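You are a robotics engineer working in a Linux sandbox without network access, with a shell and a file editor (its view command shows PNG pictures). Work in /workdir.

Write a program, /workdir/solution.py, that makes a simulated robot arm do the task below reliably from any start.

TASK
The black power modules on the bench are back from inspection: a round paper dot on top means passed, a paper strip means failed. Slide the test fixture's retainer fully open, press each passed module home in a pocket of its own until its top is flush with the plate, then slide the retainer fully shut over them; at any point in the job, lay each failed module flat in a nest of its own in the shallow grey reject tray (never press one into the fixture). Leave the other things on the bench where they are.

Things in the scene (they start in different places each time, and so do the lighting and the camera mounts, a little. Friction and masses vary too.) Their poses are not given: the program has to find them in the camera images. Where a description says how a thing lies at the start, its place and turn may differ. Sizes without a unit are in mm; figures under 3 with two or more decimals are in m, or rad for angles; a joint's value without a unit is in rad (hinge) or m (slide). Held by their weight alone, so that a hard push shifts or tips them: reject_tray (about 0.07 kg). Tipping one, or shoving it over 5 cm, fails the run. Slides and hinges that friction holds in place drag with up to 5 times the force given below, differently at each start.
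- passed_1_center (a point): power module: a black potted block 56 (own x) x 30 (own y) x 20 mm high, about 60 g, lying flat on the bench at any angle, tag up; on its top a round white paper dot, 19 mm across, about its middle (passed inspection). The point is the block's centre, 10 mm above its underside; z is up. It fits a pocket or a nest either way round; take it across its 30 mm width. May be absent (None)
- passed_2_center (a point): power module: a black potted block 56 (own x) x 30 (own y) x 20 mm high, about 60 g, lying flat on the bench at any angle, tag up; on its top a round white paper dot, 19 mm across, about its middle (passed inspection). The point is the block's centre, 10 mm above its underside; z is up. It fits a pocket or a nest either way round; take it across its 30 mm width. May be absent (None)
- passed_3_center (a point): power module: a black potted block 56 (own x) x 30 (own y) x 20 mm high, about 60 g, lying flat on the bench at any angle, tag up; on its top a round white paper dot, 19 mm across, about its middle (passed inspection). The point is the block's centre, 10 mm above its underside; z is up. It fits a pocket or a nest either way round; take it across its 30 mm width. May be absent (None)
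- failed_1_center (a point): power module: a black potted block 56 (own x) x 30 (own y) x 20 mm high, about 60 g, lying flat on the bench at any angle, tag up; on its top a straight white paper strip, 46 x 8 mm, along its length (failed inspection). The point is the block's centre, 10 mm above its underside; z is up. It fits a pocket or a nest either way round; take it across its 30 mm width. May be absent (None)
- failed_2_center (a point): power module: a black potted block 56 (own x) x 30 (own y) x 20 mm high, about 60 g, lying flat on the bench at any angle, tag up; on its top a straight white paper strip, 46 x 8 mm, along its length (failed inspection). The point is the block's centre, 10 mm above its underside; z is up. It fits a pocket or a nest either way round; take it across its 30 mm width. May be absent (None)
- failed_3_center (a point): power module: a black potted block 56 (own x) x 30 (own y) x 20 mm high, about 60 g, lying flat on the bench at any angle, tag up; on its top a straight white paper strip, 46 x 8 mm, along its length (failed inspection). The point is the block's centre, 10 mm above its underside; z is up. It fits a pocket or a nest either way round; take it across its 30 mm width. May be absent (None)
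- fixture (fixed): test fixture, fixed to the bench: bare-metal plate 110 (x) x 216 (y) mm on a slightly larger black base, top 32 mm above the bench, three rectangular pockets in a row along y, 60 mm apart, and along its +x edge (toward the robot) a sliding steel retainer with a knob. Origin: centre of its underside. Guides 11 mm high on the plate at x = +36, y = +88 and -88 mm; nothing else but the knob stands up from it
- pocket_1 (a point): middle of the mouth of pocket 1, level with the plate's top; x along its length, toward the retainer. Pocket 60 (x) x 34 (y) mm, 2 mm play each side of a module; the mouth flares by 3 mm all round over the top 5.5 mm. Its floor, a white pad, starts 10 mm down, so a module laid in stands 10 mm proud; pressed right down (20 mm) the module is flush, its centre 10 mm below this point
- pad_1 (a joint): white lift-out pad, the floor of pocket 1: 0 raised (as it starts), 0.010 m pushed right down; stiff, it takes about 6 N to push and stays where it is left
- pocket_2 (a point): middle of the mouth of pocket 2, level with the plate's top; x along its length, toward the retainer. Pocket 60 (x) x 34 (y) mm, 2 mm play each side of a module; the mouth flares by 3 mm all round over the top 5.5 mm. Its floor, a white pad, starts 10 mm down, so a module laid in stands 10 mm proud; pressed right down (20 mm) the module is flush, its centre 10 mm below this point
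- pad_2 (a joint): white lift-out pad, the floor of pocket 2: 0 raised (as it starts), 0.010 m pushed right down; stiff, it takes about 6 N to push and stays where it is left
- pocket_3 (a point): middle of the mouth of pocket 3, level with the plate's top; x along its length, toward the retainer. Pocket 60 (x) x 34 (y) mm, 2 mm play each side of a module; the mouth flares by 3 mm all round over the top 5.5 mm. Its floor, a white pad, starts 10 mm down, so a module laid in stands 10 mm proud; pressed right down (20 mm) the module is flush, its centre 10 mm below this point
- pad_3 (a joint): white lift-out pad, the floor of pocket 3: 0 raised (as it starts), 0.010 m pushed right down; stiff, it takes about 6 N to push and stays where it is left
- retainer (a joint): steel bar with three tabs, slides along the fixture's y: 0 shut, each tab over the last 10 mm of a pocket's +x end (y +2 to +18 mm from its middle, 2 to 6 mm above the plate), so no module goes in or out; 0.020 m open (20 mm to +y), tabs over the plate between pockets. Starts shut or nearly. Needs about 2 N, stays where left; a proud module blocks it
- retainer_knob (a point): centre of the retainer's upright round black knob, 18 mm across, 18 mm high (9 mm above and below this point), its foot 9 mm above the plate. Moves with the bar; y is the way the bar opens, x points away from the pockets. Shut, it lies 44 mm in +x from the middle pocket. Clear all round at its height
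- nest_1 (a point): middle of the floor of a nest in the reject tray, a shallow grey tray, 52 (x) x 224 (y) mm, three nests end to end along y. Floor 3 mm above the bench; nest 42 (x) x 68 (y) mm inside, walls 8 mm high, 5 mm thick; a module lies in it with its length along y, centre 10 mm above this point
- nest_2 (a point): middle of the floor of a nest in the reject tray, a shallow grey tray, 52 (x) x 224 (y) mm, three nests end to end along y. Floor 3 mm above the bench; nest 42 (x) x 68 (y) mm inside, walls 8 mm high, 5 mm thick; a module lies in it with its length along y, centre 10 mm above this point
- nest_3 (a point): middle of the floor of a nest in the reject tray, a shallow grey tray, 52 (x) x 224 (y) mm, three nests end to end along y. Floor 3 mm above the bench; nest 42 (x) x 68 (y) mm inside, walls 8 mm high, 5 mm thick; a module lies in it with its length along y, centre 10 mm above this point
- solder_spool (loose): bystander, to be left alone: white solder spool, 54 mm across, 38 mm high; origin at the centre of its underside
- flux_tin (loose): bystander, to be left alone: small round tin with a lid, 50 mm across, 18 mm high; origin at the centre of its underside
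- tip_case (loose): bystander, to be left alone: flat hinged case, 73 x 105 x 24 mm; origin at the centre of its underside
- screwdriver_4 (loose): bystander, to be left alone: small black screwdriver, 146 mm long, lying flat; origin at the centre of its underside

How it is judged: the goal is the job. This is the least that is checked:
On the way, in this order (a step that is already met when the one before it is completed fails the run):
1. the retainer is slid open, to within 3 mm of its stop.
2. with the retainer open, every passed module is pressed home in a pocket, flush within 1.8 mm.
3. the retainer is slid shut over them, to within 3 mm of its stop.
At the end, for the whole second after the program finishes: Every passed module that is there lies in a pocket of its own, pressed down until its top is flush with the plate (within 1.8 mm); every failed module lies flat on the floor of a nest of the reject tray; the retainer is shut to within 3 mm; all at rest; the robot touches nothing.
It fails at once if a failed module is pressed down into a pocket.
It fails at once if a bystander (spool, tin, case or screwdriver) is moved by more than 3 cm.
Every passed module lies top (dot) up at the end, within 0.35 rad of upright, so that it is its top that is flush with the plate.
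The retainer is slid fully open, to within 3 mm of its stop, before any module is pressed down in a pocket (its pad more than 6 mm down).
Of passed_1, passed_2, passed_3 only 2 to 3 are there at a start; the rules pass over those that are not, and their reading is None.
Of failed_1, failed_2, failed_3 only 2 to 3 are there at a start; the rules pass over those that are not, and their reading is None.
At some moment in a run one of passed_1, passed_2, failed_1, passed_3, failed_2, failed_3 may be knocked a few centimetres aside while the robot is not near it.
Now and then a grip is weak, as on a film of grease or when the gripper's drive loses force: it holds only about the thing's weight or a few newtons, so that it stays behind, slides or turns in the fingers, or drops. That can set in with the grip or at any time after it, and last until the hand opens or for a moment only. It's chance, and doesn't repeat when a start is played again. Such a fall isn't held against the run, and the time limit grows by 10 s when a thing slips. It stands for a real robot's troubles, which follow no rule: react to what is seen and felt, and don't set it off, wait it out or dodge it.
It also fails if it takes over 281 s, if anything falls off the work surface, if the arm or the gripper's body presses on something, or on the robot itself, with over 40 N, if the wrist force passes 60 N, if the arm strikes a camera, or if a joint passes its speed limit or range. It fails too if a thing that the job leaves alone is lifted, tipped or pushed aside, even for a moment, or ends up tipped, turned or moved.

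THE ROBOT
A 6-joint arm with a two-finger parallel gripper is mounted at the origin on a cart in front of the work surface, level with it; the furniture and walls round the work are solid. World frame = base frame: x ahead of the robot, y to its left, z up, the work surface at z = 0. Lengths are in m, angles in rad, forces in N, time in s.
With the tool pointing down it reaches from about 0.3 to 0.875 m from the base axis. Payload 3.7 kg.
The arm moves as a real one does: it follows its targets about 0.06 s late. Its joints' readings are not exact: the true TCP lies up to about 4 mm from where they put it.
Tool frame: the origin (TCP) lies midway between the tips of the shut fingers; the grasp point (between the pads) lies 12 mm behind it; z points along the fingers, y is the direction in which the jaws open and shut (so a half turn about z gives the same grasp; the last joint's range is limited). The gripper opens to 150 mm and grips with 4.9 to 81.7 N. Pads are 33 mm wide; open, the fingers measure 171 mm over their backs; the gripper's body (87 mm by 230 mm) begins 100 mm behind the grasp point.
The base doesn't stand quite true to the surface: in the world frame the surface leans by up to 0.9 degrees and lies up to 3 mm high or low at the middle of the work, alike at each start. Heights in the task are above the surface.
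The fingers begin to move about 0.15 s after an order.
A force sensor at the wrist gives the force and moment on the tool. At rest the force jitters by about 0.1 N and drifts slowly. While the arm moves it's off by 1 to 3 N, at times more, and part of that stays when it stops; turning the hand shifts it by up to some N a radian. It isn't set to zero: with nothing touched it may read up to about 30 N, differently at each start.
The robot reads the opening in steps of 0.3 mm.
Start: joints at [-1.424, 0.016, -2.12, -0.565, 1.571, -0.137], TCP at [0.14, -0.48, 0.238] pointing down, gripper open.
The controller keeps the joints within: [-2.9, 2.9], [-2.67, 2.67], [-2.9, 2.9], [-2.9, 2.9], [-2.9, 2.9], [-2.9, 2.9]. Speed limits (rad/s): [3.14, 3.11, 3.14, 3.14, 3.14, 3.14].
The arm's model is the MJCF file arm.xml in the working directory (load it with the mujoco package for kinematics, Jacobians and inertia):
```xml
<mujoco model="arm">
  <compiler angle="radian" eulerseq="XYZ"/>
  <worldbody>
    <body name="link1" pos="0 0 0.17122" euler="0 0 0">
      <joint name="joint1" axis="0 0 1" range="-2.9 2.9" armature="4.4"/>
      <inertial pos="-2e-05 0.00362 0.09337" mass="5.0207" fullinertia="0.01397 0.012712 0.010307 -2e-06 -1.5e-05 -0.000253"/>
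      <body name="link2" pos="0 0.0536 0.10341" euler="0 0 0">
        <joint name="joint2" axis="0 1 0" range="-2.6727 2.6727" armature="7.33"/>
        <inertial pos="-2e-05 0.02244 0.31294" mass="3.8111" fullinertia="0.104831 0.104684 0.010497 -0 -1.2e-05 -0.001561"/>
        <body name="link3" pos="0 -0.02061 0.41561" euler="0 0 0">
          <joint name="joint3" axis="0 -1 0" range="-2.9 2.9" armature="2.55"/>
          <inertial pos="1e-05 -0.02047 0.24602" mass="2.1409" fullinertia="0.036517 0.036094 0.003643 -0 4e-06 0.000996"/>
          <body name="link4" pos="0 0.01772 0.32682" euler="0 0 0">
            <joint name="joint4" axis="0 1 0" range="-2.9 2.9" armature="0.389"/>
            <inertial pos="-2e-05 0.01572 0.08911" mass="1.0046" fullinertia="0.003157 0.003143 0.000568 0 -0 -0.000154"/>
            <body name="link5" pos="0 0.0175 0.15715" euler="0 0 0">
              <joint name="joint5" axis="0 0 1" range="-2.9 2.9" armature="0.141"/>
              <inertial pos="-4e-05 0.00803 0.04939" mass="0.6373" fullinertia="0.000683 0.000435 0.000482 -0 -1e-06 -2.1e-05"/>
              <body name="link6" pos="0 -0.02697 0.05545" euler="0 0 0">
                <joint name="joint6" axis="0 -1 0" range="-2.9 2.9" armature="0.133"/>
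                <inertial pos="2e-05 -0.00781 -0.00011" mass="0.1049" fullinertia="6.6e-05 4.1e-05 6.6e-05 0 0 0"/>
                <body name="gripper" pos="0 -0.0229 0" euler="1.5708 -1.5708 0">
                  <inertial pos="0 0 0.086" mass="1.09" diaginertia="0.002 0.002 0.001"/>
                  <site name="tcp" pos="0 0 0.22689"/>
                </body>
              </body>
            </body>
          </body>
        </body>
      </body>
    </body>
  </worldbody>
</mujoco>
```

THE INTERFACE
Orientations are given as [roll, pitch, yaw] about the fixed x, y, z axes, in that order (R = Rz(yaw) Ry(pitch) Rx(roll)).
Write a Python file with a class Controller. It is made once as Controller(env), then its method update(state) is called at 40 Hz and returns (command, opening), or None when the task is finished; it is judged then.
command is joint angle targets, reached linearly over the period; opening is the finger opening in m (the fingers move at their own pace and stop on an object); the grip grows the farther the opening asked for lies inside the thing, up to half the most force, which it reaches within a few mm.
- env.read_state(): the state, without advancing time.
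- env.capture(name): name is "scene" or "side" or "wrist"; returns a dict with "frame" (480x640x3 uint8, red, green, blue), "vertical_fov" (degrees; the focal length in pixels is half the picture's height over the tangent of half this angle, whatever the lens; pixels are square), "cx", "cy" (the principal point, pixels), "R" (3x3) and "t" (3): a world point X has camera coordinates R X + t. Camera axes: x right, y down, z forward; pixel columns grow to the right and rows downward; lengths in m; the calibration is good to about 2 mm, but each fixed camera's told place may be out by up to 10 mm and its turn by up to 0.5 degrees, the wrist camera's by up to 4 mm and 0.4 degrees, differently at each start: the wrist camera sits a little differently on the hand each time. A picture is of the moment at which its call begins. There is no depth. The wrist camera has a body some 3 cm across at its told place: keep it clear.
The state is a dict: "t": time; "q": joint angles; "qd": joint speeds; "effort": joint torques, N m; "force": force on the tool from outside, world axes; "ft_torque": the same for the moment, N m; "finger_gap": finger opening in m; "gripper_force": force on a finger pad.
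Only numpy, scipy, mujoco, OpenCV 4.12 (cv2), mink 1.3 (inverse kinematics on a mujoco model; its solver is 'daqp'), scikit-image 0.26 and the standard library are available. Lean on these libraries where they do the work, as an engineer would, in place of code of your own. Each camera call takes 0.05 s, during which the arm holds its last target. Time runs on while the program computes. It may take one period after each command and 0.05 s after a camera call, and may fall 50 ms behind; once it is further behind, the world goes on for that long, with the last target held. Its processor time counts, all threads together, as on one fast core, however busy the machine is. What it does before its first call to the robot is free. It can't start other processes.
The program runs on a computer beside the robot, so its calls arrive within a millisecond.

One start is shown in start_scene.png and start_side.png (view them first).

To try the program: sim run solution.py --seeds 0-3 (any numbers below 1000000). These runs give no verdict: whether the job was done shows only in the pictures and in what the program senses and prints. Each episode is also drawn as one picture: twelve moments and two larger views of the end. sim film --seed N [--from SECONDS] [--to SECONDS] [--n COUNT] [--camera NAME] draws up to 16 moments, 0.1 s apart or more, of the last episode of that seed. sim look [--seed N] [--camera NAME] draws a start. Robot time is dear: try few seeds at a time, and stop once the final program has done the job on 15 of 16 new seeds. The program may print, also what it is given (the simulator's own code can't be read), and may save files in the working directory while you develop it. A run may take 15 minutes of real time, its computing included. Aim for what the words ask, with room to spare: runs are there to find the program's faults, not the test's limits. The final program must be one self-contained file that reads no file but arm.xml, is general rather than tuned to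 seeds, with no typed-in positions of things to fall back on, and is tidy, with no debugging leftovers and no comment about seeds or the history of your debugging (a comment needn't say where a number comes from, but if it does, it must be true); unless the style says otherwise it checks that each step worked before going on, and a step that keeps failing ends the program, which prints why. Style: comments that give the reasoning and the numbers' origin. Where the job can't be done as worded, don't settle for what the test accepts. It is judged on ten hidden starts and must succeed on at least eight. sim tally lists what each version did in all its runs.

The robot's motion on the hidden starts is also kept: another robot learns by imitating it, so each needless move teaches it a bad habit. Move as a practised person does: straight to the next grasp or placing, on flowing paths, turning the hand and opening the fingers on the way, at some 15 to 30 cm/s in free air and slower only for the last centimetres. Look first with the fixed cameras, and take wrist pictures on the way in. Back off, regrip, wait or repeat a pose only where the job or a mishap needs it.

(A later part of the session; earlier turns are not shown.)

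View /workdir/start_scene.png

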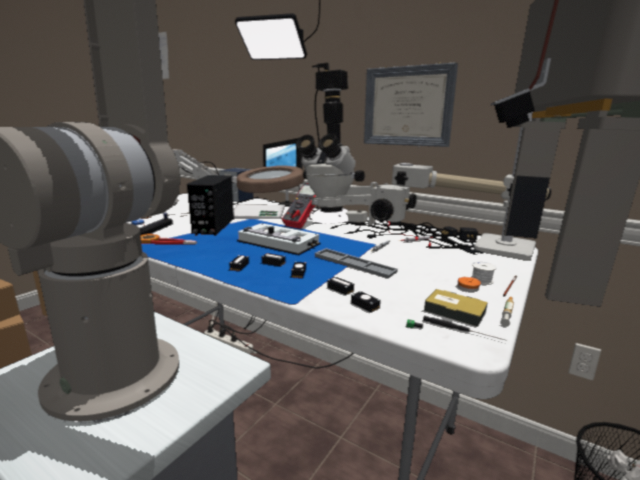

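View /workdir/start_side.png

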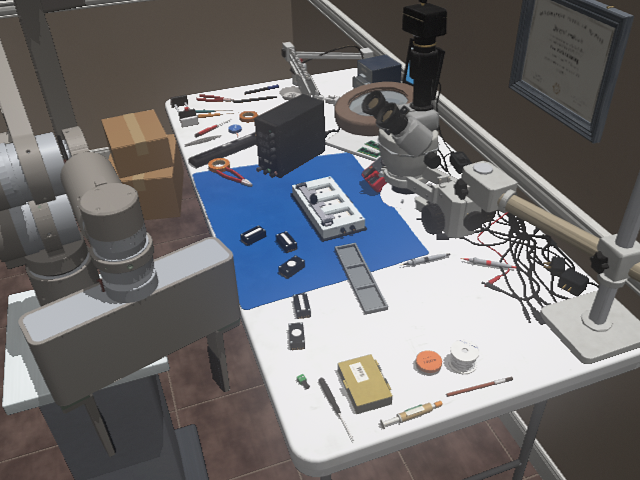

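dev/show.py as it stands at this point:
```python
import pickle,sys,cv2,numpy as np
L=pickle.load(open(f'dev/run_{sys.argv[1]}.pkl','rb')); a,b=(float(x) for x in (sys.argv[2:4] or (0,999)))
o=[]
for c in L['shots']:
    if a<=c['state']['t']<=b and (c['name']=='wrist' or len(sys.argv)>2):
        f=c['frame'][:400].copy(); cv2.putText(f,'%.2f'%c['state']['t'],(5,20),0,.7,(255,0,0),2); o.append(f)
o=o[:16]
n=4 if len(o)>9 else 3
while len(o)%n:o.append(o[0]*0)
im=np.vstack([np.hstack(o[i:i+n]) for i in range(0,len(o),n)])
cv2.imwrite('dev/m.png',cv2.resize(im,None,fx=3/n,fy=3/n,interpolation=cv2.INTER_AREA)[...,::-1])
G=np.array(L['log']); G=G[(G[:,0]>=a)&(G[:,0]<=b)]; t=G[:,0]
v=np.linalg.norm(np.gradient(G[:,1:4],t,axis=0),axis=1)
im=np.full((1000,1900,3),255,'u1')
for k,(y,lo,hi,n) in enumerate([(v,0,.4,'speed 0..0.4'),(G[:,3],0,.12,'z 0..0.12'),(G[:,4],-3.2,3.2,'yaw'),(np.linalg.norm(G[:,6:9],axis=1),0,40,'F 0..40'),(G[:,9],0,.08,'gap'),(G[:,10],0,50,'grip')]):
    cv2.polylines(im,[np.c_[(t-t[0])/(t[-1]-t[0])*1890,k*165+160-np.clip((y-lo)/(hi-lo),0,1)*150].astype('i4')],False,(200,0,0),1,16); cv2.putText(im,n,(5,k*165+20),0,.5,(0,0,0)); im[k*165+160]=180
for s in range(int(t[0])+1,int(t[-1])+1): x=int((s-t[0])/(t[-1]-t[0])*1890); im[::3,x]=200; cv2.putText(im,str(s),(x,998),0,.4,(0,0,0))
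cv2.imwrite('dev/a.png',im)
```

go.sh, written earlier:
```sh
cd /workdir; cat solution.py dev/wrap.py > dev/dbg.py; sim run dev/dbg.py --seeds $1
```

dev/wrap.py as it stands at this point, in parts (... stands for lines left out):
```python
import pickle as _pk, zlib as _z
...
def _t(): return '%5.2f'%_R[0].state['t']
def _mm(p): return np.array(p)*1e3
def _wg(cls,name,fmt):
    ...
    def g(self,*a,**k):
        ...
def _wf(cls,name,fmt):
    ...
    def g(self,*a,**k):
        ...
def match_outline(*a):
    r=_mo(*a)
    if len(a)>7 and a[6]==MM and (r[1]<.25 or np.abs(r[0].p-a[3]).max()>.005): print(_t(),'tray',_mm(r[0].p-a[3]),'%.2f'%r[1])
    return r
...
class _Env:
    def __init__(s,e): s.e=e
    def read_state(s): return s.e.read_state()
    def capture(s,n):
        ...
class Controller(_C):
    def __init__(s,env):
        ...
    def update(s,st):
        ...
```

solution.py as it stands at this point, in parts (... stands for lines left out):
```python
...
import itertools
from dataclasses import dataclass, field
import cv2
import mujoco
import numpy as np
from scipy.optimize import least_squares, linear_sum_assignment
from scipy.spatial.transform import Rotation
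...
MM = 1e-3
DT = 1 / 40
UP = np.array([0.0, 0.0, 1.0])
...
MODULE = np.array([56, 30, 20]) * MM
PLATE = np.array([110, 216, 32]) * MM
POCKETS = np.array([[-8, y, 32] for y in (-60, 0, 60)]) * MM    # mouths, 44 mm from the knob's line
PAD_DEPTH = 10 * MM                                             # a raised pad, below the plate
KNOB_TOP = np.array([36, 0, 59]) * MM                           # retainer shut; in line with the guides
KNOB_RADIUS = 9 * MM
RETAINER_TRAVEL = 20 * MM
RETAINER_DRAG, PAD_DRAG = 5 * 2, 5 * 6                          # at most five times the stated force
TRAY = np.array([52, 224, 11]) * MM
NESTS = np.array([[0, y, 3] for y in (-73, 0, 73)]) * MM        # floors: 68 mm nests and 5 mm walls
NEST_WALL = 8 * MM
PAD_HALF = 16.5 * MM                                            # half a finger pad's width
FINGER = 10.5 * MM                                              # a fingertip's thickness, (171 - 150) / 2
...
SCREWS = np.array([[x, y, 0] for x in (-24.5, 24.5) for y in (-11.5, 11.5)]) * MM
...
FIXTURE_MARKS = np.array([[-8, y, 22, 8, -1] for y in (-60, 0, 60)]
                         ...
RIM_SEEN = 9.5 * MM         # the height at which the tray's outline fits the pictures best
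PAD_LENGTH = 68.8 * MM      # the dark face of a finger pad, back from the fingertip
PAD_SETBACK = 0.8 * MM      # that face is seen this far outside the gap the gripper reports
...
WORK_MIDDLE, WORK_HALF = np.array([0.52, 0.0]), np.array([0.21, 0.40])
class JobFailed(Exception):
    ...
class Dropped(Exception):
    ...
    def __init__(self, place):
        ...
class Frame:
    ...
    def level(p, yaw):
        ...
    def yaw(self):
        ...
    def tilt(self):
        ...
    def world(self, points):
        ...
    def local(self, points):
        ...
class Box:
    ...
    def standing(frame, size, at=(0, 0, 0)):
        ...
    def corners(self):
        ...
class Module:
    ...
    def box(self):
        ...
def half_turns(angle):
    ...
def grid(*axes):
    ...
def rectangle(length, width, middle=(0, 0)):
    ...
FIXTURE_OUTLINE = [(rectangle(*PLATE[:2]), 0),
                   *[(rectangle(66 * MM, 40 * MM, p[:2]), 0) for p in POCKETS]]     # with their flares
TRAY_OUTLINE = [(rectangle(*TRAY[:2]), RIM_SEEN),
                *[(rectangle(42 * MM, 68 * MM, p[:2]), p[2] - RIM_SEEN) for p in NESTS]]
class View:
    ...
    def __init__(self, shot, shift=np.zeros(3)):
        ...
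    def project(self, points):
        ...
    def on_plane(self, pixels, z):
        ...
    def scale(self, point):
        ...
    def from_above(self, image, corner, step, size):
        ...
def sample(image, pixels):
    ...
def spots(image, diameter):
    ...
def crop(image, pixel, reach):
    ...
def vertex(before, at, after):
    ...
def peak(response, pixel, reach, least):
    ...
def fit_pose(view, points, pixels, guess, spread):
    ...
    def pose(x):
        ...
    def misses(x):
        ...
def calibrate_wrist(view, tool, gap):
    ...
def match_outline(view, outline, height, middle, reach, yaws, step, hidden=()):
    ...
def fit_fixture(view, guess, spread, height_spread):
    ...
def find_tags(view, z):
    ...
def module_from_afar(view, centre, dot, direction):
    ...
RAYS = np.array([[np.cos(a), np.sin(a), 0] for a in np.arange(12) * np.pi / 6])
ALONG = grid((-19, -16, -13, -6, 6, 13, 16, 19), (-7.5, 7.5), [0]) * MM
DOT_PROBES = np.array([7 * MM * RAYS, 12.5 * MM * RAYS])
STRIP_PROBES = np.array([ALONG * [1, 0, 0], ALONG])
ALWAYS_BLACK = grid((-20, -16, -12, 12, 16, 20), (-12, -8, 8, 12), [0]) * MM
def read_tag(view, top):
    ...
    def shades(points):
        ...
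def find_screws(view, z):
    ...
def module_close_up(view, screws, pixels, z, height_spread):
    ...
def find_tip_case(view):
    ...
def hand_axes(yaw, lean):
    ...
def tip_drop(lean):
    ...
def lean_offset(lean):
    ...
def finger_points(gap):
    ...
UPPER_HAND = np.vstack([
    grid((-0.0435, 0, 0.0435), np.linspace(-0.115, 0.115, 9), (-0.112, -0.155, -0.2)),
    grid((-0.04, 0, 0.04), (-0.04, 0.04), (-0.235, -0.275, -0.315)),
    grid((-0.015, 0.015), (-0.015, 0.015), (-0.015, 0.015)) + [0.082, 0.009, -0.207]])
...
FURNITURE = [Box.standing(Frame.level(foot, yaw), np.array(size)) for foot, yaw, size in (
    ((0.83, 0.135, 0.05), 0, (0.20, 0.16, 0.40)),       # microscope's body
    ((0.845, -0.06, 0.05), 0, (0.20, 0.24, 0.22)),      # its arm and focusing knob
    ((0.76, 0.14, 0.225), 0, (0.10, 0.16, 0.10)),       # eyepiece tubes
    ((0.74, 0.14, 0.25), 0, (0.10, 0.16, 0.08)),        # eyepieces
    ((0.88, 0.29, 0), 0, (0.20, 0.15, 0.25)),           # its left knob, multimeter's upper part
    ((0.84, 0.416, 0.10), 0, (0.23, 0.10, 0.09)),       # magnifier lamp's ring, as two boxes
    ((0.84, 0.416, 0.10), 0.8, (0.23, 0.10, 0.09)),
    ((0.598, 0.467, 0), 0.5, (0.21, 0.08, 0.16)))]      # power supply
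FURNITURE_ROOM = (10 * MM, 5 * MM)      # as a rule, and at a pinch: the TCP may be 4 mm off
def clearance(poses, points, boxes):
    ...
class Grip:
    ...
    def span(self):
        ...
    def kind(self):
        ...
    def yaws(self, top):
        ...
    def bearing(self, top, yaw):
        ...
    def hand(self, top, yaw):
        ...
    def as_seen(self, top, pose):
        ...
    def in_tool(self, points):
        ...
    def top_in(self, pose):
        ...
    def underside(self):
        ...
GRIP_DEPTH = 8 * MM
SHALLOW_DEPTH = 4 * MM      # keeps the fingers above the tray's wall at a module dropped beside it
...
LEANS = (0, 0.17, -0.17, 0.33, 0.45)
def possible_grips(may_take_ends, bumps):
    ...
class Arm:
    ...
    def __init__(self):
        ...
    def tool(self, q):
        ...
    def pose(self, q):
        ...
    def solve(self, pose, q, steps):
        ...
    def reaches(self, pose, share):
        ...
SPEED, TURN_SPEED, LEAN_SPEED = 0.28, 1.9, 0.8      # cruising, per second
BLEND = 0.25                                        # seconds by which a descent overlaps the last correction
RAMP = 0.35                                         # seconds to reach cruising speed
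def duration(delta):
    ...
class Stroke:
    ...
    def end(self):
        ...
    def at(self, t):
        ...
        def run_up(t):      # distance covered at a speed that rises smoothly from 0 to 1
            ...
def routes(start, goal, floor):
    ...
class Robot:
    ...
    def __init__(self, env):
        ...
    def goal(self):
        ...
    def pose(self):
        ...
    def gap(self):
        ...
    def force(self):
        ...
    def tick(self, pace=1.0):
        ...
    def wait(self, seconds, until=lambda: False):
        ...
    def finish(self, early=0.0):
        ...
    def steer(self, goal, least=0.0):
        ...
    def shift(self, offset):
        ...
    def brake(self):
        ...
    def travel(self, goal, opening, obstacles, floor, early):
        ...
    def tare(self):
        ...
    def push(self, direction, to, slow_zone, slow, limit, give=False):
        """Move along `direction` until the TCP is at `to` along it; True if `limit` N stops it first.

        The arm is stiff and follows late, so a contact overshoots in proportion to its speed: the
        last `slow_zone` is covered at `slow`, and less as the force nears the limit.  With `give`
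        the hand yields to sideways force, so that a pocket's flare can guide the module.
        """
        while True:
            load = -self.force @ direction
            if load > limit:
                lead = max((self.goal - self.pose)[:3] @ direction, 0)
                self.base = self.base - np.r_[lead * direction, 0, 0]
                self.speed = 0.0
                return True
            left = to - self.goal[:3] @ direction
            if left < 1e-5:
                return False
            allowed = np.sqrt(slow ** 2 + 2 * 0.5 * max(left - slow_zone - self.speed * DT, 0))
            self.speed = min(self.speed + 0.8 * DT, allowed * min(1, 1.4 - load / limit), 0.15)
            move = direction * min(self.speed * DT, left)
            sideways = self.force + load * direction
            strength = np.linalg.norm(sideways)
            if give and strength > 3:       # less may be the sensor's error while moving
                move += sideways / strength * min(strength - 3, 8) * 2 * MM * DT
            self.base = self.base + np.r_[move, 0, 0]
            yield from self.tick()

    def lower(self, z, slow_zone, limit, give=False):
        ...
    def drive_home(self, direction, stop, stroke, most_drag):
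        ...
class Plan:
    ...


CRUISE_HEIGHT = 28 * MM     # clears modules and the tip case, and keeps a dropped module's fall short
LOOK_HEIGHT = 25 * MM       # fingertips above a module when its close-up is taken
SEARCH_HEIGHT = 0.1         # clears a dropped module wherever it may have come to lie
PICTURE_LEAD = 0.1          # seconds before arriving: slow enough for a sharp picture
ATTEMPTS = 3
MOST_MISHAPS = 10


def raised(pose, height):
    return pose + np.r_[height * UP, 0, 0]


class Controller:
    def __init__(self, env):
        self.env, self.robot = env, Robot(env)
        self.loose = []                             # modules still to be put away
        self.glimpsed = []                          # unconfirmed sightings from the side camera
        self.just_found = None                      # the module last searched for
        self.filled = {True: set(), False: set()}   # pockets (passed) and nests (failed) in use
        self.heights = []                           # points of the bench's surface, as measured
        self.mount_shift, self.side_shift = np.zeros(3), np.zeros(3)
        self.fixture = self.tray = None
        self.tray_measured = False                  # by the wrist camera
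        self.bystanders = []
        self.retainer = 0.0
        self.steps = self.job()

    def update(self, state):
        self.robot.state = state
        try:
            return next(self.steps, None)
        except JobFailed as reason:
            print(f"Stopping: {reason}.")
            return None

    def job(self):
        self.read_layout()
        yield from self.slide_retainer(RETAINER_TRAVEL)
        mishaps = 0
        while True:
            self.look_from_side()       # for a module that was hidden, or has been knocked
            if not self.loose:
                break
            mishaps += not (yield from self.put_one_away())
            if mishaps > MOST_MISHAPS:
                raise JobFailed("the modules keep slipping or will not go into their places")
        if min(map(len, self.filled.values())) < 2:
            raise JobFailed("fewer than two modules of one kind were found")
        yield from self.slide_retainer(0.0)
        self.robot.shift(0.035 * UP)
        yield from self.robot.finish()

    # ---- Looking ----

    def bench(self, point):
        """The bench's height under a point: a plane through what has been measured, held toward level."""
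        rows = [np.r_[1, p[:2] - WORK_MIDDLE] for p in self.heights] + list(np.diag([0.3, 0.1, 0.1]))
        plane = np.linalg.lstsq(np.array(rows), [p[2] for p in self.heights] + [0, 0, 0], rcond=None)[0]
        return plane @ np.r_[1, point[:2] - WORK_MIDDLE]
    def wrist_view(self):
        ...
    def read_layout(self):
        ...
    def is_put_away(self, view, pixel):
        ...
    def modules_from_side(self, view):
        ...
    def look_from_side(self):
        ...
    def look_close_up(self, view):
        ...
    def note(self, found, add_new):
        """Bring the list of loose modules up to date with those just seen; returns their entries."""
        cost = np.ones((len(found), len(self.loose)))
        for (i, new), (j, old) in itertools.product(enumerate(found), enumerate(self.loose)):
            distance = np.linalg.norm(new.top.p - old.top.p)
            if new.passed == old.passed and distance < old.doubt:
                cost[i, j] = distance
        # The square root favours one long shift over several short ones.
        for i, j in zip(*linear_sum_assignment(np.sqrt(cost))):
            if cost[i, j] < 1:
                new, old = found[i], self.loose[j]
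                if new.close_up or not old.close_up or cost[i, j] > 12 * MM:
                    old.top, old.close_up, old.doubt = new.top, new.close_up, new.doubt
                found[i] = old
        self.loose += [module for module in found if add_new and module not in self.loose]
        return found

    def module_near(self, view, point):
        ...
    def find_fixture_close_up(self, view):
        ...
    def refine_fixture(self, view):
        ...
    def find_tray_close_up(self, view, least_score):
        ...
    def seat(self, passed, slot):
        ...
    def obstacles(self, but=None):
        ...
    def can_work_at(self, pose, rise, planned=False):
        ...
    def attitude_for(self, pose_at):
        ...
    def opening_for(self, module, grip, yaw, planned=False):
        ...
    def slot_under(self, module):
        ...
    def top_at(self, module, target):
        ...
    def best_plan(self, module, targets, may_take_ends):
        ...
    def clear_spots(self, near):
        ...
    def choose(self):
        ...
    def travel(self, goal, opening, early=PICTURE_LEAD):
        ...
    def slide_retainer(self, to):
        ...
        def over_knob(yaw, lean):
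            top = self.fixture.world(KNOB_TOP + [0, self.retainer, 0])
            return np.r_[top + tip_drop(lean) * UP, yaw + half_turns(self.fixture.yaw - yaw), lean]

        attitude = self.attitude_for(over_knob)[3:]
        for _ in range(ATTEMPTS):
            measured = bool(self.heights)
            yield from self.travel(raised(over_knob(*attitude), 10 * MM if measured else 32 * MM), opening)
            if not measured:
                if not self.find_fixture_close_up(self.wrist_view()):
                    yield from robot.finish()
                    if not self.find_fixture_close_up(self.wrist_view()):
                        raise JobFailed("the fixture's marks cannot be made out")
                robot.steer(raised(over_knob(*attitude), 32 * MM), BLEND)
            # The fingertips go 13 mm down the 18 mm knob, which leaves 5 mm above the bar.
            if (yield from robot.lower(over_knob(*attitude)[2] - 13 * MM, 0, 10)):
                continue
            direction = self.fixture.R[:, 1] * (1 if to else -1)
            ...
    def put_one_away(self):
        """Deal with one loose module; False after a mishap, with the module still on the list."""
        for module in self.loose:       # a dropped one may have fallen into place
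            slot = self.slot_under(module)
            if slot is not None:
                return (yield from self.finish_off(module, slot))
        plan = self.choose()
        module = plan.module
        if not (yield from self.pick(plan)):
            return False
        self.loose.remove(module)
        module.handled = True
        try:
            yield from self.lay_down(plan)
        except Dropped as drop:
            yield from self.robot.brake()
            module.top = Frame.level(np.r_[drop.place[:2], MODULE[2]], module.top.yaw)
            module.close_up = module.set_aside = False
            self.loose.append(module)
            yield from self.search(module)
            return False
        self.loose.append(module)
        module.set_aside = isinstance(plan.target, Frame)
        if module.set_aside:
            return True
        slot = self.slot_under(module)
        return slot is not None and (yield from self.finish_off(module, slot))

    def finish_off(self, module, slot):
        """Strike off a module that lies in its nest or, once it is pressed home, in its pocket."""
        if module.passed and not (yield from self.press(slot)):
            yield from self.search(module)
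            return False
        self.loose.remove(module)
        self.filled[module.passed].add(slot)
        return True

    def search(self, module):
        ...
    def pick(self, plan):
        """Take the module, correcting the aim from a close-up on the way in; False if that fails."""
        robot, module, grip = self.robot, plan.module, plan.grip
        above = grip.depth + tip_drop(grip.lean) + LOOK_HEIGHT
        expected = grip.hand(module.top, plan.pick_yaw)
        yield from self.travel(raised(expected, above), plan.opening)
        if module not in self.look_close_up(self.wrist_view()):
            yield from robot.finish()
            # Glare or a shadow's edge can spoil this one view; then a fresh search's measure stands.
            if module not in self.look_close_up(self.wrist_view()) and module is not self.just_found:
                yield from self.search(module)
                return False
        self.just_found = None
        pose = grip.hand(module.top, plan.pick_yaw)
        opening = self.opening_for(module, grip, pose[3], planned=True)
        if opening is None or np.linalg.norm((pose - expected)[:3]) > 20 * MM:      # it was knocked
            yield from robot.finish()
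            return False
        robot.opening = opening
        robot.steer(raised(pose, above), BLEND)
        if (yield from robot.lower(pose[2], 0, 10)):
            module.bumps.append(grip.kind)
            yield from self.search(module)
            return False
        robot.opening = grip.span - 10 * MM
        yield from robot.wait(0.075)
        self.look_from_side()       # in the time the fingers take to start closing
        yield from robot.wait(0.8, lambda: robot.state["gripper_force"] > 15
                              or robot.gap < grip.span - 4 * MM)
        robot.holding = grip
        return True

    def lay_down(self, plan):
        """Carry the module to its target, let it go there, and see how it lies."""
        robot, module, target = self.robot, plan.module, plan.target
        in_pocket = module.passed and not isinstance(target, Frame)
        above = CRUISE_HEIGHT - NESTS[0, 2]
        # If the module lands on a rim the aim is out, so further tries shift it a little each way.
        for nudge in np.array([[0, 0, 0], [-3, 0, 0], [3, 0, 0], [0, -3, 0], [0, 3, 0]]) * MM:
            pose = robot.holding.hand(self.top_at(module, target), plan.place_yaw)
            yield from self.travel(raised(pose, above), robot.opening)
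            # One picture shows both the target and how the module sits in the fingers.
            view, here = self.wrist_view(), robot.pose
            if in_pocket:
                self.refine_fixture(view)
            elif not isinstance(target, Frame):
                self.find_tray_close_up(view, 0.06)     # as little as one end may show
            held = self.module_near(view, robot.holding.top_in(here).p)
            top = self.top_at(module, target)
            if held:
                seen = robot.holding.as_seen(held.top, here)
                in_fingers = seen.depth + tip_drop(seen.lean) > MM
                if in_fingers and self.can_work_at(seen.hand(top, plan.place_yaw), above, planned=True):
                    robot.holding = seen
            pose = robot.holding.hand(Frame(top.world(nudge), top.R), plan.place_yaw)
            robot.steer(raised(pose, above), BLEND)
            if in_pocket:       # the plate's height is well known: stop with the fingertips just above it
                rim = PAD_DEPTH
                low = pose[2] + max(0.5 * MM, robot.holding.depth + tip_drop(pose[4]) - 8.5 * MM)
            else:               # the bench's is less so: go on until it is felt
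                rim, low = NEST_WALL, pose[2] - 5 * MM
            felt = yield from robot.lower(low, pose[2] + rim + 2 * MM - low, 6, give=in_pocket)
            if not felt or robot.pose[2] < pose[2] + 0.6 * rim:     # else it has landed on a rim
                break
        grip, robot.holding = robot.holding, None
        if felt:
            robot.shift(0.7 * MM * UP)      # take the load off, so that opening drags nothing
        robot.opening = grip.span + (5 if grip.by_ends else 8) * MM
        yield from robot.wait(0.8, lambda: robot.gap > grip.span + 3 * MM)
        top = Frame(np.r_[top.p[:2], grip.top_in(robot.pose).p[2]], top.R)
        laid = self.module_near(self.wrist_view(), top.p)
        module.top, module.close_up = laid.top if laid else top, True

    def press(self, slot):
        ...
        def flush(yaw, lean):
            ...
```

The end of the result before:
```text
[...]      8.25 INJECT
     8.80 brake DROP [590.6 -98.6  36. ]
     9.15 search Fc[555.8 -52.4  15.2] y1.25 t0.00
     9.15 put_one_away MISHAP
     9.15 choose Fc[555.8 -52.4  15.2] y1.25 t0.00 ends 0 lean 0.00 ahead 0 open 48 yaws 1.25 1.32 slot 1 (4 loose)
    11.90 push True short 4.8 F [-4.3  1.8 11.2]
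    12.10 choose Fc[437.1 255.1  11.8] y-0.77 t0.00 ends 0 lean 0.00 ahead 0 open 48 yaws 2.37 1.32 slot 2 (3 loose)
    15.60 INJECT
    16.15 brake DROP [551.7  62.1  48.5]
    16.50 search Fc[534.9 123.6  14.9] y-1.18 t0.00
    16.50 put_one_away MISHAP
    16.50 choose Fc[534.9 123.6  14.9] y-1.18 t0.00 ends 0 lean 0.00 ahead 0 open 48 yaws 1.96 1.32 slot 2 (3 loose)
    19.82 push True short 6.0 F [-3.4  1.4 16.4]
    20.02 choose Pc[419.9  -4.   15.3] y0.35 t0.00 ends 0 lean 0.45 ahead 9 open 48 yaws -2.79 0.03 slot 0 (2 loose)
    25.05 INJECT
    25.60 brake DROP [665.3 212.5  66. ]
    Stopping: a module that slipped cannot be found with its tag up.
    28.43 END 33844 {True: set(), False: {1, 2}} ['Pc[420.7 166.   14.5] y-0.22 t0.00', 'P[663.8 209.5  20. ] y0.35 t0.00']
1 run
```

```bash
cd /workdir && python dev/show.py 33844 24 30
```

View /workdir/dev/m.png

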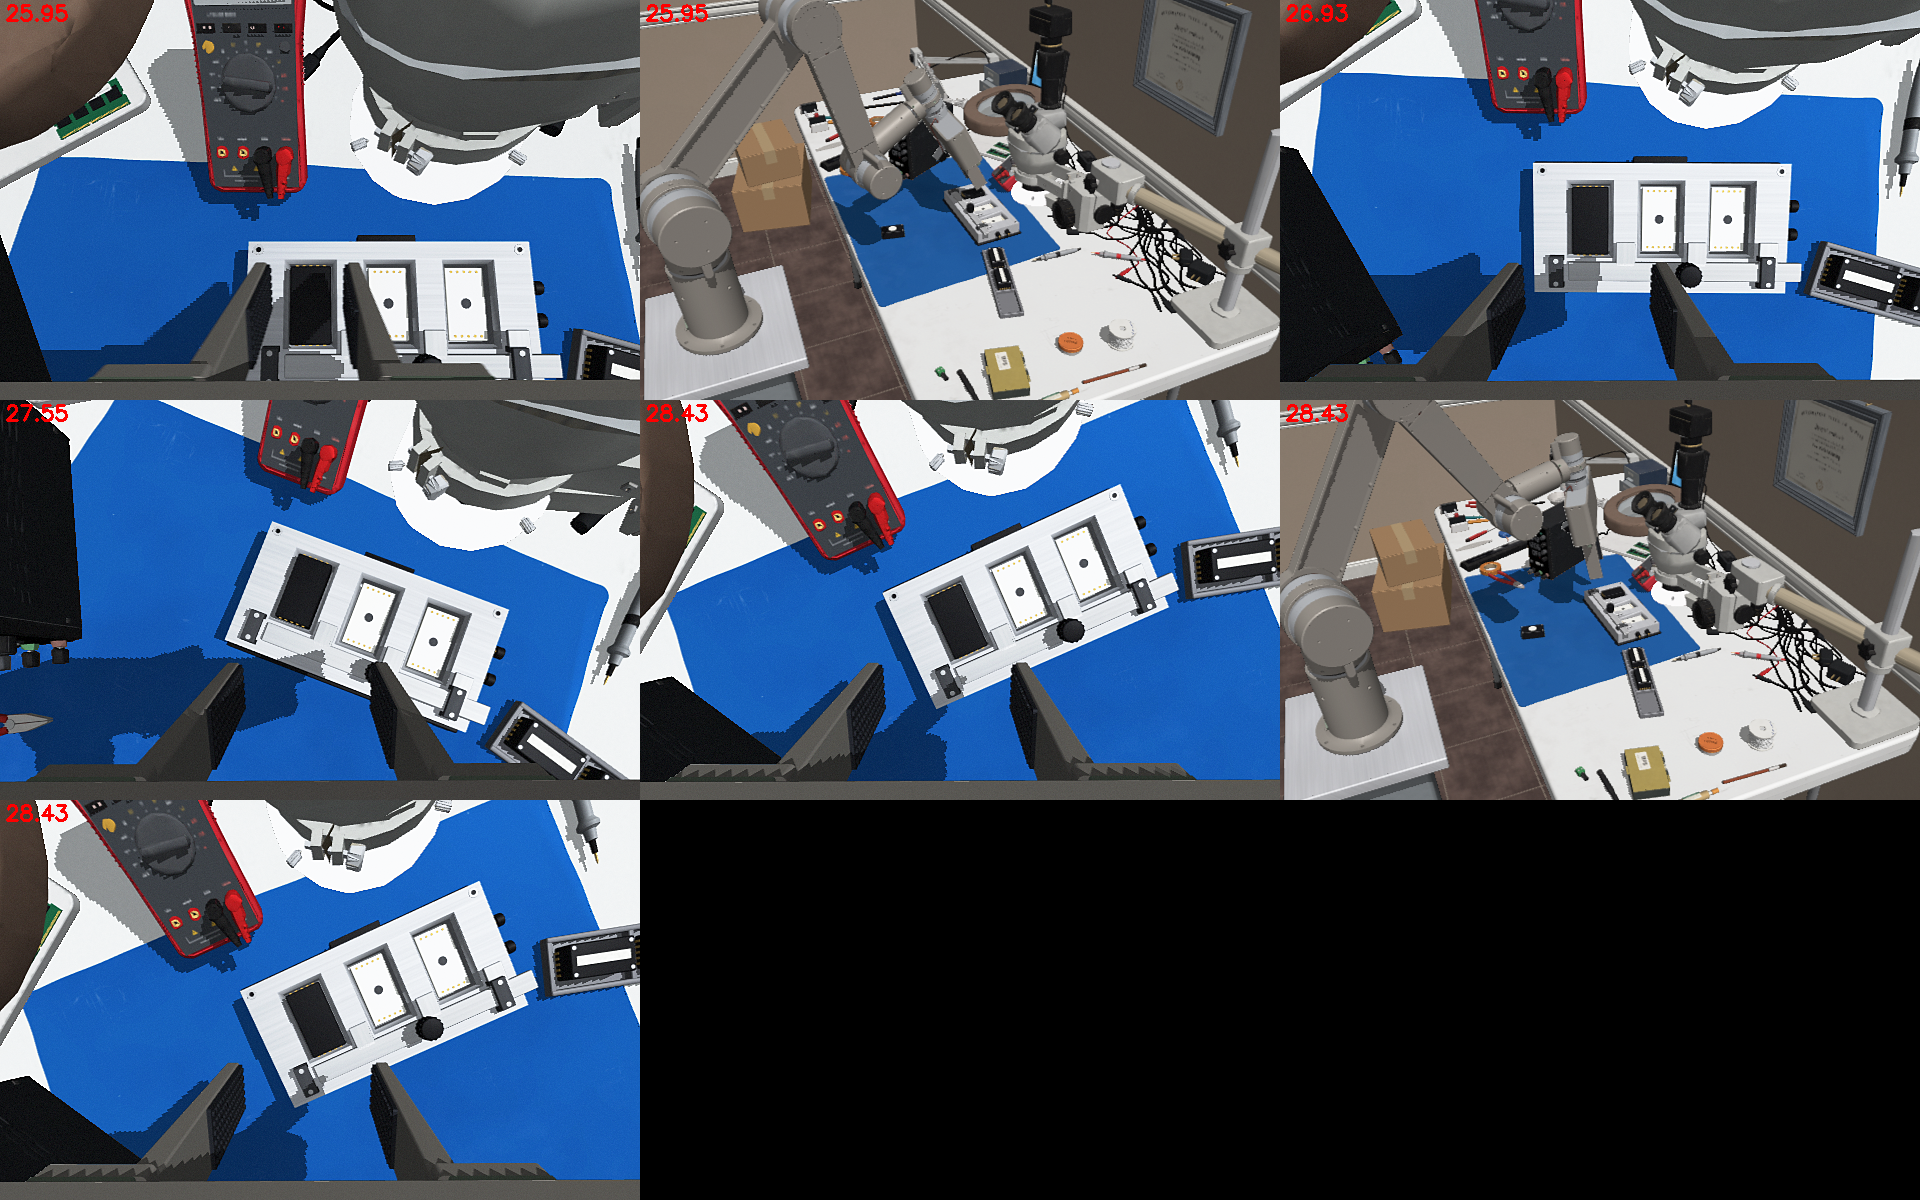

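```bash
cd /workdir && python - <<'E'
s=open('solution.py').read()
def rep(a,b):
    global s
    assert s.count(a)==1,(a,s.count(a))
    s=s.replace(a,b)
rep('''        self.retainer = 0.0
        self.steps''','''        self.retainer = 0.0
        self.mishaps = 0
        self.steps''')
rep('''        mishaps = 0
        while True:''','''        while True:''')
rep('''            mishaps += not (yield from self.put_one_away())
            if mishaps > MOST_MISHAPS:
                raise JobFailed("the modules keep slipping or will not go into their places")
''','''            yield from self.put_one_away()
''')
rep('''    # ---- Looking ----
''','''    def mishap(self, what):
        """Tell the operator of something that needs another try, and give up if that keeps happening."""
        print(f"At {self.robot.state['t']:.1f} s {what}.")
        self.mishaps += 1
        if self.mishaps > MOST_MISHAPS:
            raise JobFailed(f"there were too many mishaps, the last being that {what}")

    # ---- Looking ----
''')
rep('MOST_MISHAPS = 10','MOST_MISHAPS = 15')
rep('''                new, old = found[i], self.loose[j]
''','''                new, old = found[i], self.loose[j]
                if cost[i, j] > 25 * MM and not old.handled:        # more than the side camera's error
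                    print(f"A module has moved by {cost[i, j] / MM:.0f} mm.")
''')
rep('''            if (yield from robot.lower(over_knob(*attitude)[2] - 13 * MM, 0, 10)):
''','''            if (yield from robot.lower(over_knob(*attitude)[2] - 13 * MM, 0, 10)):
                self.mishap("a finger landed on the knob")
''')
rep('''            if home:
                return
''','''            if home:
                return
            self.mishap("the retainer's stop was not felt where it should be")
''')
rep('''one loose module; False after a mishap, with the module still on the list."""''','''one loose module; after a mishap it is still on the list."""''')
rep('''                return (yield from self.finish_off(module, slot))
        plan''','''                yield from self.finish_off(module, slot)
                return
        plan''')
rep('''        if not (yield from self.pick(plan)):
            return False
''','''        if not (yield from self.pick(plan)):
            return
''')
rep('''            yield from self.robot.brake()
''','''            self.mishap("a module slipped from the fingers")
            yield from self.robot.brake()
''')
rep('''            self.loose.append(module)
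            yield from self.search(module)
            return False
''','''            self.loose.append(module)
            yield from self.search(module)
            return
''')
rep('''        if module.set_aside:
            return True
        slot = self.slot_under(module)
        return slot is not None and (yield from self.finish_off(module, slot))
''','''        slot = self.slot_under(module)
        if slot is not None:
            yield from self.finish_off(module, slot)
        elif not module.set_aside:
            self.mishap("a module did not lie properly in its place")
''')
rep('''            yield from self.search(module)
            return False
        self.loose.remove(module)
        self.filled[module.passed].add(slot)
        return True
''','''            self.mishap("a module would not go flush")
            yield from self.search(module)
            return
        self.loose.remove(module)
        self.filled[module.passed].add(slot)
''')
rep('''module is not self.just_found:
''','''module is not self.just_found:
                self.mishap("a module was not seen where it was expected")
''')
rep('''> 20 * MM:      # it was knocked
''','''> 20 * MM:
            self.mishap("a module lay too differently for the grip that was planned")
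''')
rep('''            module.bumps.append(grip.kind)
''','''            self.mishap("a finger met something beside a module")
            module.bumps.append(grip.kind)
''')
rep('''pose[2] + 0.6 * rim:     # else it has landed on a rim
                break
''','''pose[2] + 0.6 * rim:
                break
            self.mishap("a module landed on the rim of its place")
''')
open('solution.py','w').write(s)
E
sed -i "/put_one_away/d" dev/wrap.py; awk 'length>110{print NR": "$0}' solution.py; sed -n '/def put_one_away/,/def search/p' solution.py; sim run solution.py --seeds 31-34
```

```text
    def put_one_away(self):
        """Deal with one loose module; after a mishap it is still on the list."""
        for module in self.loose:       # a dropped one may have fallen into place
            slot = self.slot_under(module)
            if slot is not None:
                yield from self.finish_off(module, slot)
                return
        plan = self.choose()
        module = plan.module
        if not (yield from self.pick(plan)):
            return
        self.loose.remove(module)
        module.handled = True
        try:
            yield from self.lay_down(plan)
        except Dropped as drop:
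            self.mishap("a module slipped from the fingers")
            yield from self.robot.brake()
            module.top = Frame.level(np.r_[drop.place[:2], MODULE[2]], module.top.yaw)
            module.close_up = module.set_aside = False
            self.loose.append(module)
            yield from self.search(module)
            return
        self.loose.append(module)
        module.set_aside = isinstance(plan.target, Frame)
        slot = self.slot_under(module)
        if slot is not None:
            yield from self.finish_off(module, slot)
        elif not module.set_aside:
            self.mishap("a module did not lie properly in its place")

    def finish_off(self, module, slot):
        """Strike off a module that lies in its nest or, once it is pressed home, in its pocket."""
        if module.passed and not (yield from self.press(slot)):
            self.mishap("a module would not go flush")
            yield from self.search(module)
            return
        self.loose.remove(module)
        self.filled[module.passed].add(slot)

    def search(self, module):
seed 31: ran (43.19 s, 0.07 s of it while the program computed)
  peaks (forces smoothed over 0.04 s; joint_speed as a share of its limit): {'wrist_N': 28.76, 'joint_speed': 0.82}
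  printed:
    At 8.7 s a module landed on the rim of its place.
seed 32: ran (35.28 s, 0.36 s of it while the program computed)
  peaks (forces smoothed over 0.04 s; joint_speed as a share of its limit): {'wrist_N': 30.74, 'joint_speed': 0.76}
seed 33: ran (36.85 s, 0.12 s of it while the program computed)
  peaks (forces smoothed over 0.04 s; joint_speed as a share of its limit): {'wrist_N': 31.29, 'joint_speed': 0.8}
seed 34: ran (30.35 s, 0.12 s of it while the program computed)
  peaks (forces smoothed over 0.04 s; joint_speed as a share of its limit): {'wrist_N': 25.63, 'joint_speed': 0.73}
seed 31 drawn, picture: /workdir/pics/film_70_31.png
seed 32 drawn, picture: /workdir/pics/film_70_32.png
seed 33 drawn, picture: /workdir/pics/film_70_33.png
seed 34 drawn, picture: /workdir/pics/film_70_34.png
4 run
```

View /workdir/pics/film_70_31.png

```bash
cd /workdir && sim film --seed 31 --from 7.5 --to 11 --n 12 --camera wrist
```

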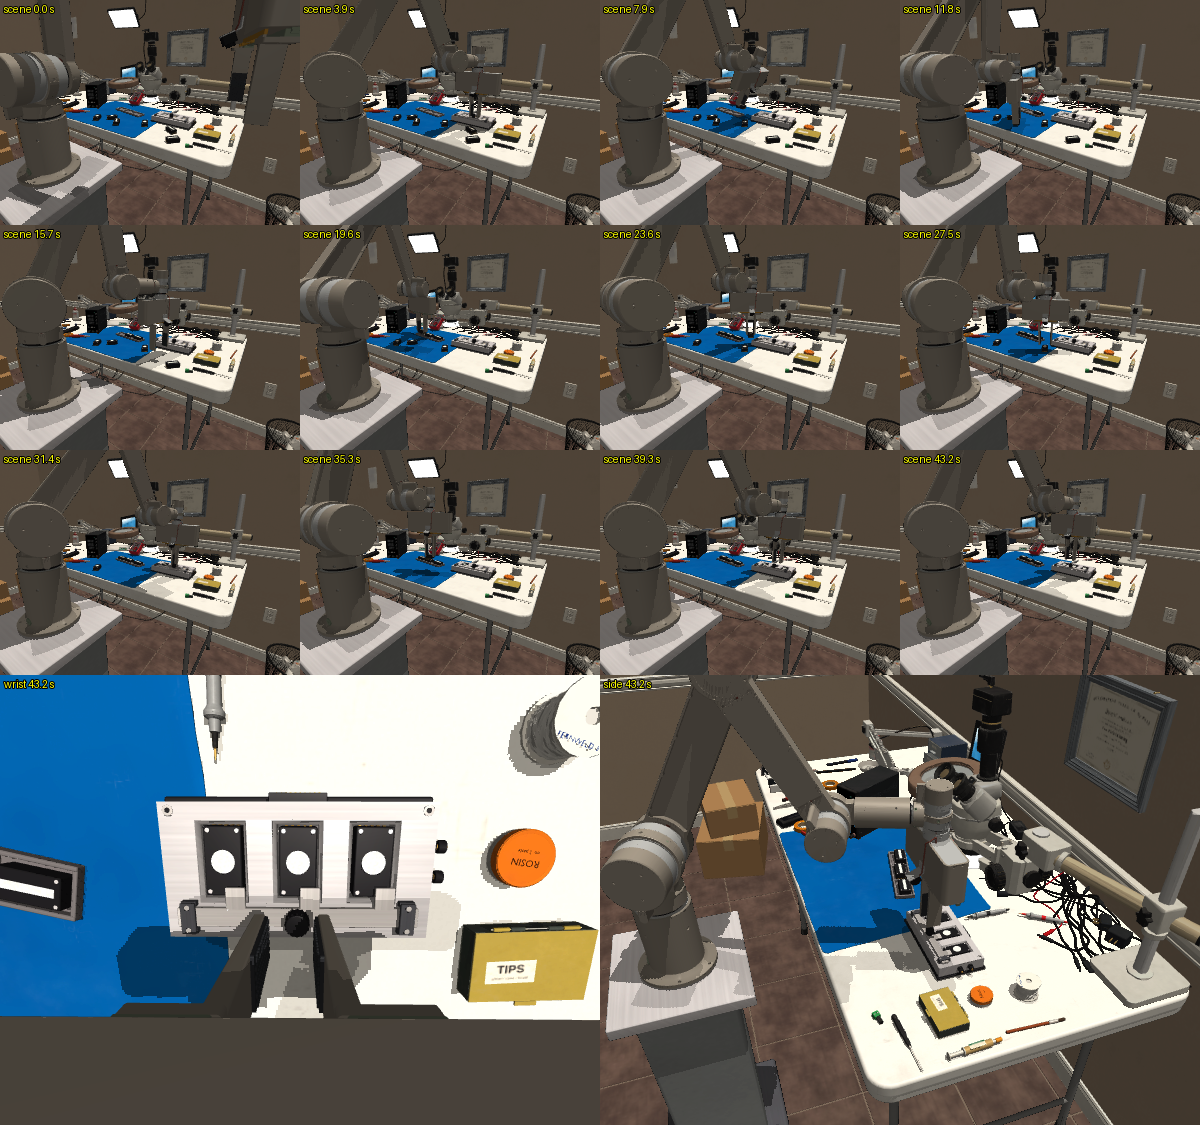

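```text
picture: /workdir/pics/part_1_31.png
```

View /workdir/pics/part_1_31.png

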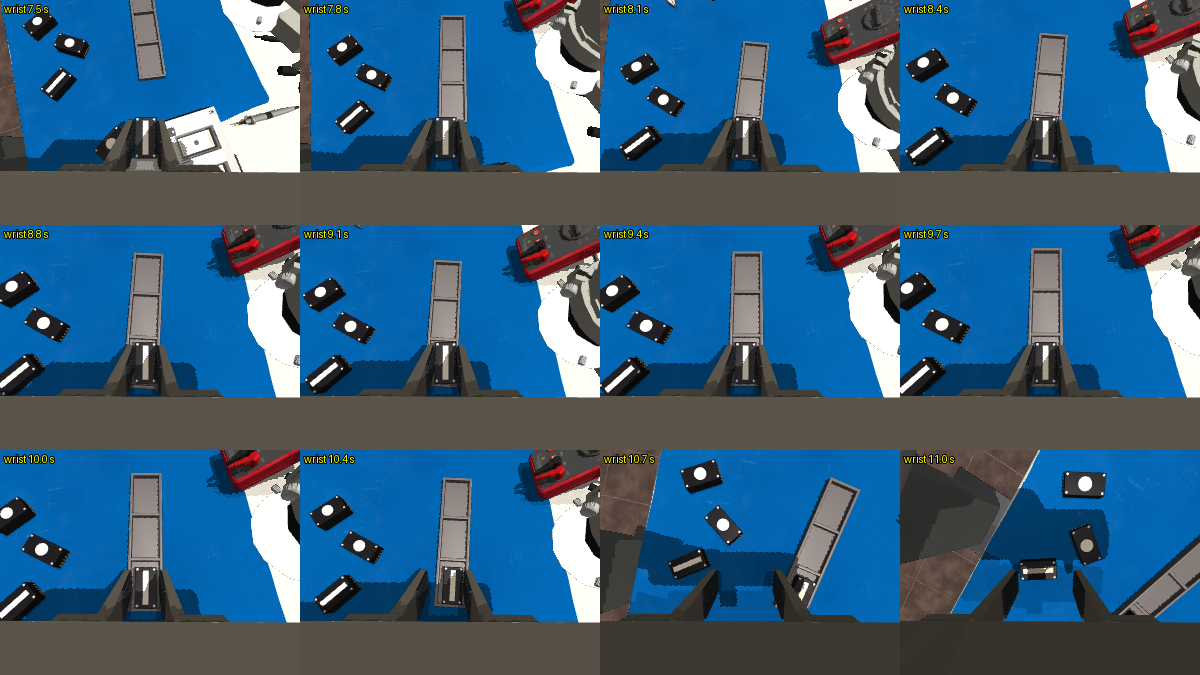

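```bash
cd /workdir && sed -i "s/print(_t(),'tray',_mm(r\[0\].p-a\[3\]),'%.2f'%r\[1\])/print(_t(),'tray',_mm(r[0].p-a[3]),'%.2f'%r[1],'yaw %.3f from %.3f'%(r[0].yaw,np.mean(a[5])))/; s/ and (r\[1\]<.25 or np.abs(r\[0\].p-a\[3\]).max()>.005)//" dev/wrap.py && bash dev/go.sh 31
```

```text
seed 31: ran (44.38 s, 0.07 s of it while the program computed)
  peaks (forces smoothed over 0.04 s; joint_speed as a share of its limit): {'wrist_N': 29.32, 'joint_speed': 0.74}
     2.35 tray [-5.  0.  0.] 0.32 yaw -0.102 from -0.150
     2.35 find_fixture_close_up True [ 597.1 -137.1   -2.9] 3.115 side [11.1  6.9 -2.9] mount [-3.4 -3.4  1.2] tray [594.1 165.9  -2.9]
     4.50 drive_home True err -0.5 F 16.1
     4.60 choose F[ 471.7 -189.    17.7] y1.03 t0.00 ends 1 lean 0.17 ahead 3 open 74 yaws -0.54 -0.15 slot 1 (6 loose)
     8.28 tray [4. 3. 0.] 0.25 yaw -0.198 from -0.150
     9.10 push True short 2.9 F [-2.3 -0.8  7.2]
     9.32 choose F[404.8  98.4  17.2] y0.62 t0.00 ends 0 lean 0.45 ahead 9 open 48 yaws -2.52 1.37 slot 0 (5 loose)
    14.35 tray [2. 0. 0.] 0.45 yaw -0.210 from -0.198
    15.12 push True short 3.9 F [-5.7 -1.6 11.5]
    15.35 choose F[ 386.6 -233.6   16.5] y-0.78 t0.00 ends 1 lean 0.00 ahead 0 open 74 yaws 0.79 2.93 slot 2 (4 loose)
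    20.43 tray [-2.  1.  0.] 0.28 yaw -0.210 from -0.210
    21.25 push True short 2.4 F [-6.5 -2.7 14.3]
    21.48 choose P[445.  169.3  16.6] y-0.64 t0.00 ends 0 lean 0.00 ahead 0 open 48 yaws 2.50 -0.03 slot 0 (3 loose)
    27.45 drive_home True err -0.8 F 21.1
    27.45 choose Pc[470.2 -33.   16.3] y0.52 t0.00 ends 0 lean 0.00 ahead 0 open 48 yaws 0.52 -0.03 slot 1 (2 loose)
    32.58 drive_home True err -0.4 F 15.4
    32.58 choose Pc[399.2 242.7  15.1] y0.51 t0.00 ends 0 lean 0.00 ahead 0 open 48 yaws 0.51 -0.03 slot 2 (1 loose)
    39.85 drive_home True err 0.0 F 15.0
    42.45 drive_home True err 0.2 F 15.9
    42.98 END 79806 {True: {0, 1, 2}, False: {0, 1, 2}} []
1 run
```

```bash
cd /workdir && cat > dev/t25.py <<'E'
import sys,glob,pickle; sys.path.insert(0,'.')
import numpy as np, cv2, time
from solution import *
np.set_printoptions(precision=0,suppress=True)
arm=Arm()
for f in sorted(glob.glob('dev/run_*.pkl')):
    L=pickle.load(open(f,'rb')); T=Frame(*L['tray']); F=Frame(*L['fix'])
    W=[c for c in L['shots'] if c['name']=='wrist']; s=View([c for c in L['shots'] if c['name']=='side'][0])
    middle, yaws = np.r_[WORK_MIDDLE, 0], np.arange(-0.6, 0.61, 0.05)
    fx,_=match_outline(s, FIXTURE_OUTLINE, PLATE[2], middle, WORK_HALF,np.pi + yaws, 3 * MM)
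    t0,sc=match_outline(s, TRAY_OUTLINE, RIM_SEEN, middle, WORK_HALF, yaws, 3 * MM,[Box.standing(fx, 1.08 * PLATE)])
    t1,sc1=match_outline(s, TRAY_OUTLINE, RIM_SEEN, t0.p, .006, t0.yaw+np.arange(-.1,.101,.0125), 1.5 * MM,[Box.standing(fx, 1.08 * PLATE)])
    c=W[1]; tool=arm.tool(c['state']['q']); v=View(c,tool.R@L['mount'])
    hand = [Box.standing(tool, np.array([0.038, c['state']['finger_gap'] + 0.028, 0.112]), (0, 0, -0.11)),Box.standing(tool, np.array([0.09, 0.23, 0.01]), (0, 0, -0.12))]
    m=t0.p+F.p-fx.p; o=''
    for w in (.048,.096):
        t,s2=match_outline(v,TRAY_OUTLINE,RIM_SEEN,m,.03,t0.yaw+np.arange(-w,w+.001,.012),MM,hand)
        o+=' | %s %.3f s%.2f'%((t.p-T.p)[:2]*1e3,t.yaw-T.yaw,s2)
    print(f[8:-4],'side %s %.3f fine %.3f fix %.3f'%((m-T.p)[:2]*1e3,t0.yaw-T.yaw,t1.yaw-T.yaw,half_turns(fx.yaw-F.yaw)),o)
E
python dev/t25.py
```

```text
14745 side [1. 2.] 0.036 fine 0.048 fix -0.003  | [5. 2.] -0.012 s0.39 | [6. 2.] -0.036 s0.40
15317 side [-0.  4.] 0.036 fine 0.023 fix 0.017  | [-4. -1.] 0.024 s0.48 | [-4. -1.] 0.024 s0.48
15945 side [-2.  1.] 0.036 fine 0.011 fix 0.000  | [-6.  2.] 0.084 s0.43 | [-6.  2.] 0.108 s0.45
18245 side [-1. -1.] 0.012 fine -0.001 fix 0.008  | [-1. -4.] 0.000 s0.55 | [-1. -4.] 0.000 s0.55
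20990 side [-6. -6.] 0.000 fine 0.000 fix 0.029  | [-11.   0.] 0.048 s0.18 | [-15.  -1.] 0.096 s0.27
23654 side [-4. -5.] 0.024 fine 0.037 fix 0.006  | [-8.  3.] 0.072 s0.17 | [-15.   4.] 0.120 s0.21
2610 side [-0.  5.] 0.000 fine 0.013 fix 0.026  | [-2.  2.] 0.036 s0.45 | [-2.  2.] 0.036 s0.45
32659 side [-14.  -9.] 0.036 fine 0.049 fix -0.000  | [-3. -1.] 0.036 s0.17 | [-3. -1.] 0.036 s0.17
33844 side [2. 5.] 0.000 fine 0.025 fix 0.021  | [1. 6.] 0.012 s0.22 | [1. 6.] 0.012 s0.22
35981 side [1. 7.] 0.036 fine 0.011 fix -0.001  | [-29.  36.] -0.012 s0.03 | [-27.  37.] -0.048 s0.04
36339 side [-1.  5.] 0.000 fine 0.000 fix 0.030  | [0. 4.] 0.012 s0.12 | [14. -1.] 0.096 s0.13
38608 side [2. 1.] -0.024 fine -0.036 fix 0.023  | [-2. -3.] -0.024 s0.52 | [-2. -3.] -0.024 s0.52
39023 side [-9. -3.] 0.074 fine 0.062 fix -0.009  | [-5.  2.] 0.110 s0.08 | [10.  3.] -0.022 s0.08
40503 side [-0. -3.] -0.014 fine 0.023 fix 0.051  | [-0. -4.] 0.034 s0.34 | [ 2. -5.] 0.058 s0.36
4075 side [-8.  3.] -0.012 fine -0.012 fix 0.033  | [ 4. -2.] -0.060 s0.33 | [8. 3.] -0.108 s0.36
42958 side [-3. -4.] 0.000 fine 0.000 fix -0.002  | [-4. -3.] 0.000 s0.29 | [-4. -3.] 0.000 s0.29
43018 side [-1. -3.] 0.036 fine 0.011 fix 0.028  | [-2. -2.] 0.048 s0.46 | [-2. -2.] 0.048 s0.46
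48631 side [-2. -4.] 0.024 fine -0.013 fix -0.019  | [-3. -1.] 0.048 s0.42 | [-3. -1.] 0.048 s0.42
51792 side [-9. -8.] 0.048 fine 0.023 fix -0.009  | [-1. 22.] 0.084 s0.18 | [-1. 22.] 0.084 s0.18
60934 side [0. 0.] 0.000 fine -0.000 fix 0.028  | [-5. 11.] 0.048 s0.18 | [-11.  12.] 0.096 s0.28
62441 side [ 0. -3.] 0.024 fine 0.011 fix 0.002  | [-2. -3.] 0.000 s0.36 | [-2. -3.] 0.000 s0.36
62910 side [-5. -2.] 0.024 fine 0.011 fix 0.017  | [3. 3.] 0.012 s0.24 | [3. 3.] 0.012 s0.24
66952 side [-6.  5.] 0.024 fine 0.036 fix -0.006  | [-18.   8.] -0.024 s0.29 | [-17.   5.] -0.072 s0.41
67450 side [-8. -1.] 0.000 fine 0.013 fix -0.000  | [6. 1.] -0.048 s0.37 | [10.  2.] -0.096 s0.38
75812 side [-7. -5.] 0.012 fine 0.012 fix 0.018  | [ 0. -1.] -0.024 s0.26 | [ 0. -1.] -0.024 s0.26
79806 side [-3. -3.] 0.060 fine 0.022 fix 0.026  | [-9. -3.] 0.108 s0.32 | [-9.  3.] 0.156 s0.38
82431 side [-2. -1.] -0.012 fine 0.013 fix -0.002  | [-1. -1.] -0.012 s0.46 | [-1. -1.] -0.012 s0.46
83428 side [-6. -4.] 0.000 fine 0.025 fix 0.023  | [ 6. -6.] -0.048 s0.29 | [ 6. -1.] -0.060 s0.29
86456 side [ 2. -2.] -0.048 fine -0.036 fix 0.011  | [-10. -30.] -0.096 s0.12 | [ -4. -32.] -0.144 s0.15
88867 side [1. 4.] 0.000 fine 0.000 fix 0.019  | [-10.  -6.] -0.048 s0.36 | [-12.  -6.] -0.096 s0.46
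90251 side [-0. -5.] 0.012 fine 0.012 fix 0.008  | [-4. -0.] 0.060 s0.18 | [-7. -0.] 0.108 s0.22
91920 side [1. 5.] -0.036 fine -0.011 fix -0.000  | [ 0. -3.] 0.012 s0.30 | [ 3. -3.] 0.060 s0.32
```

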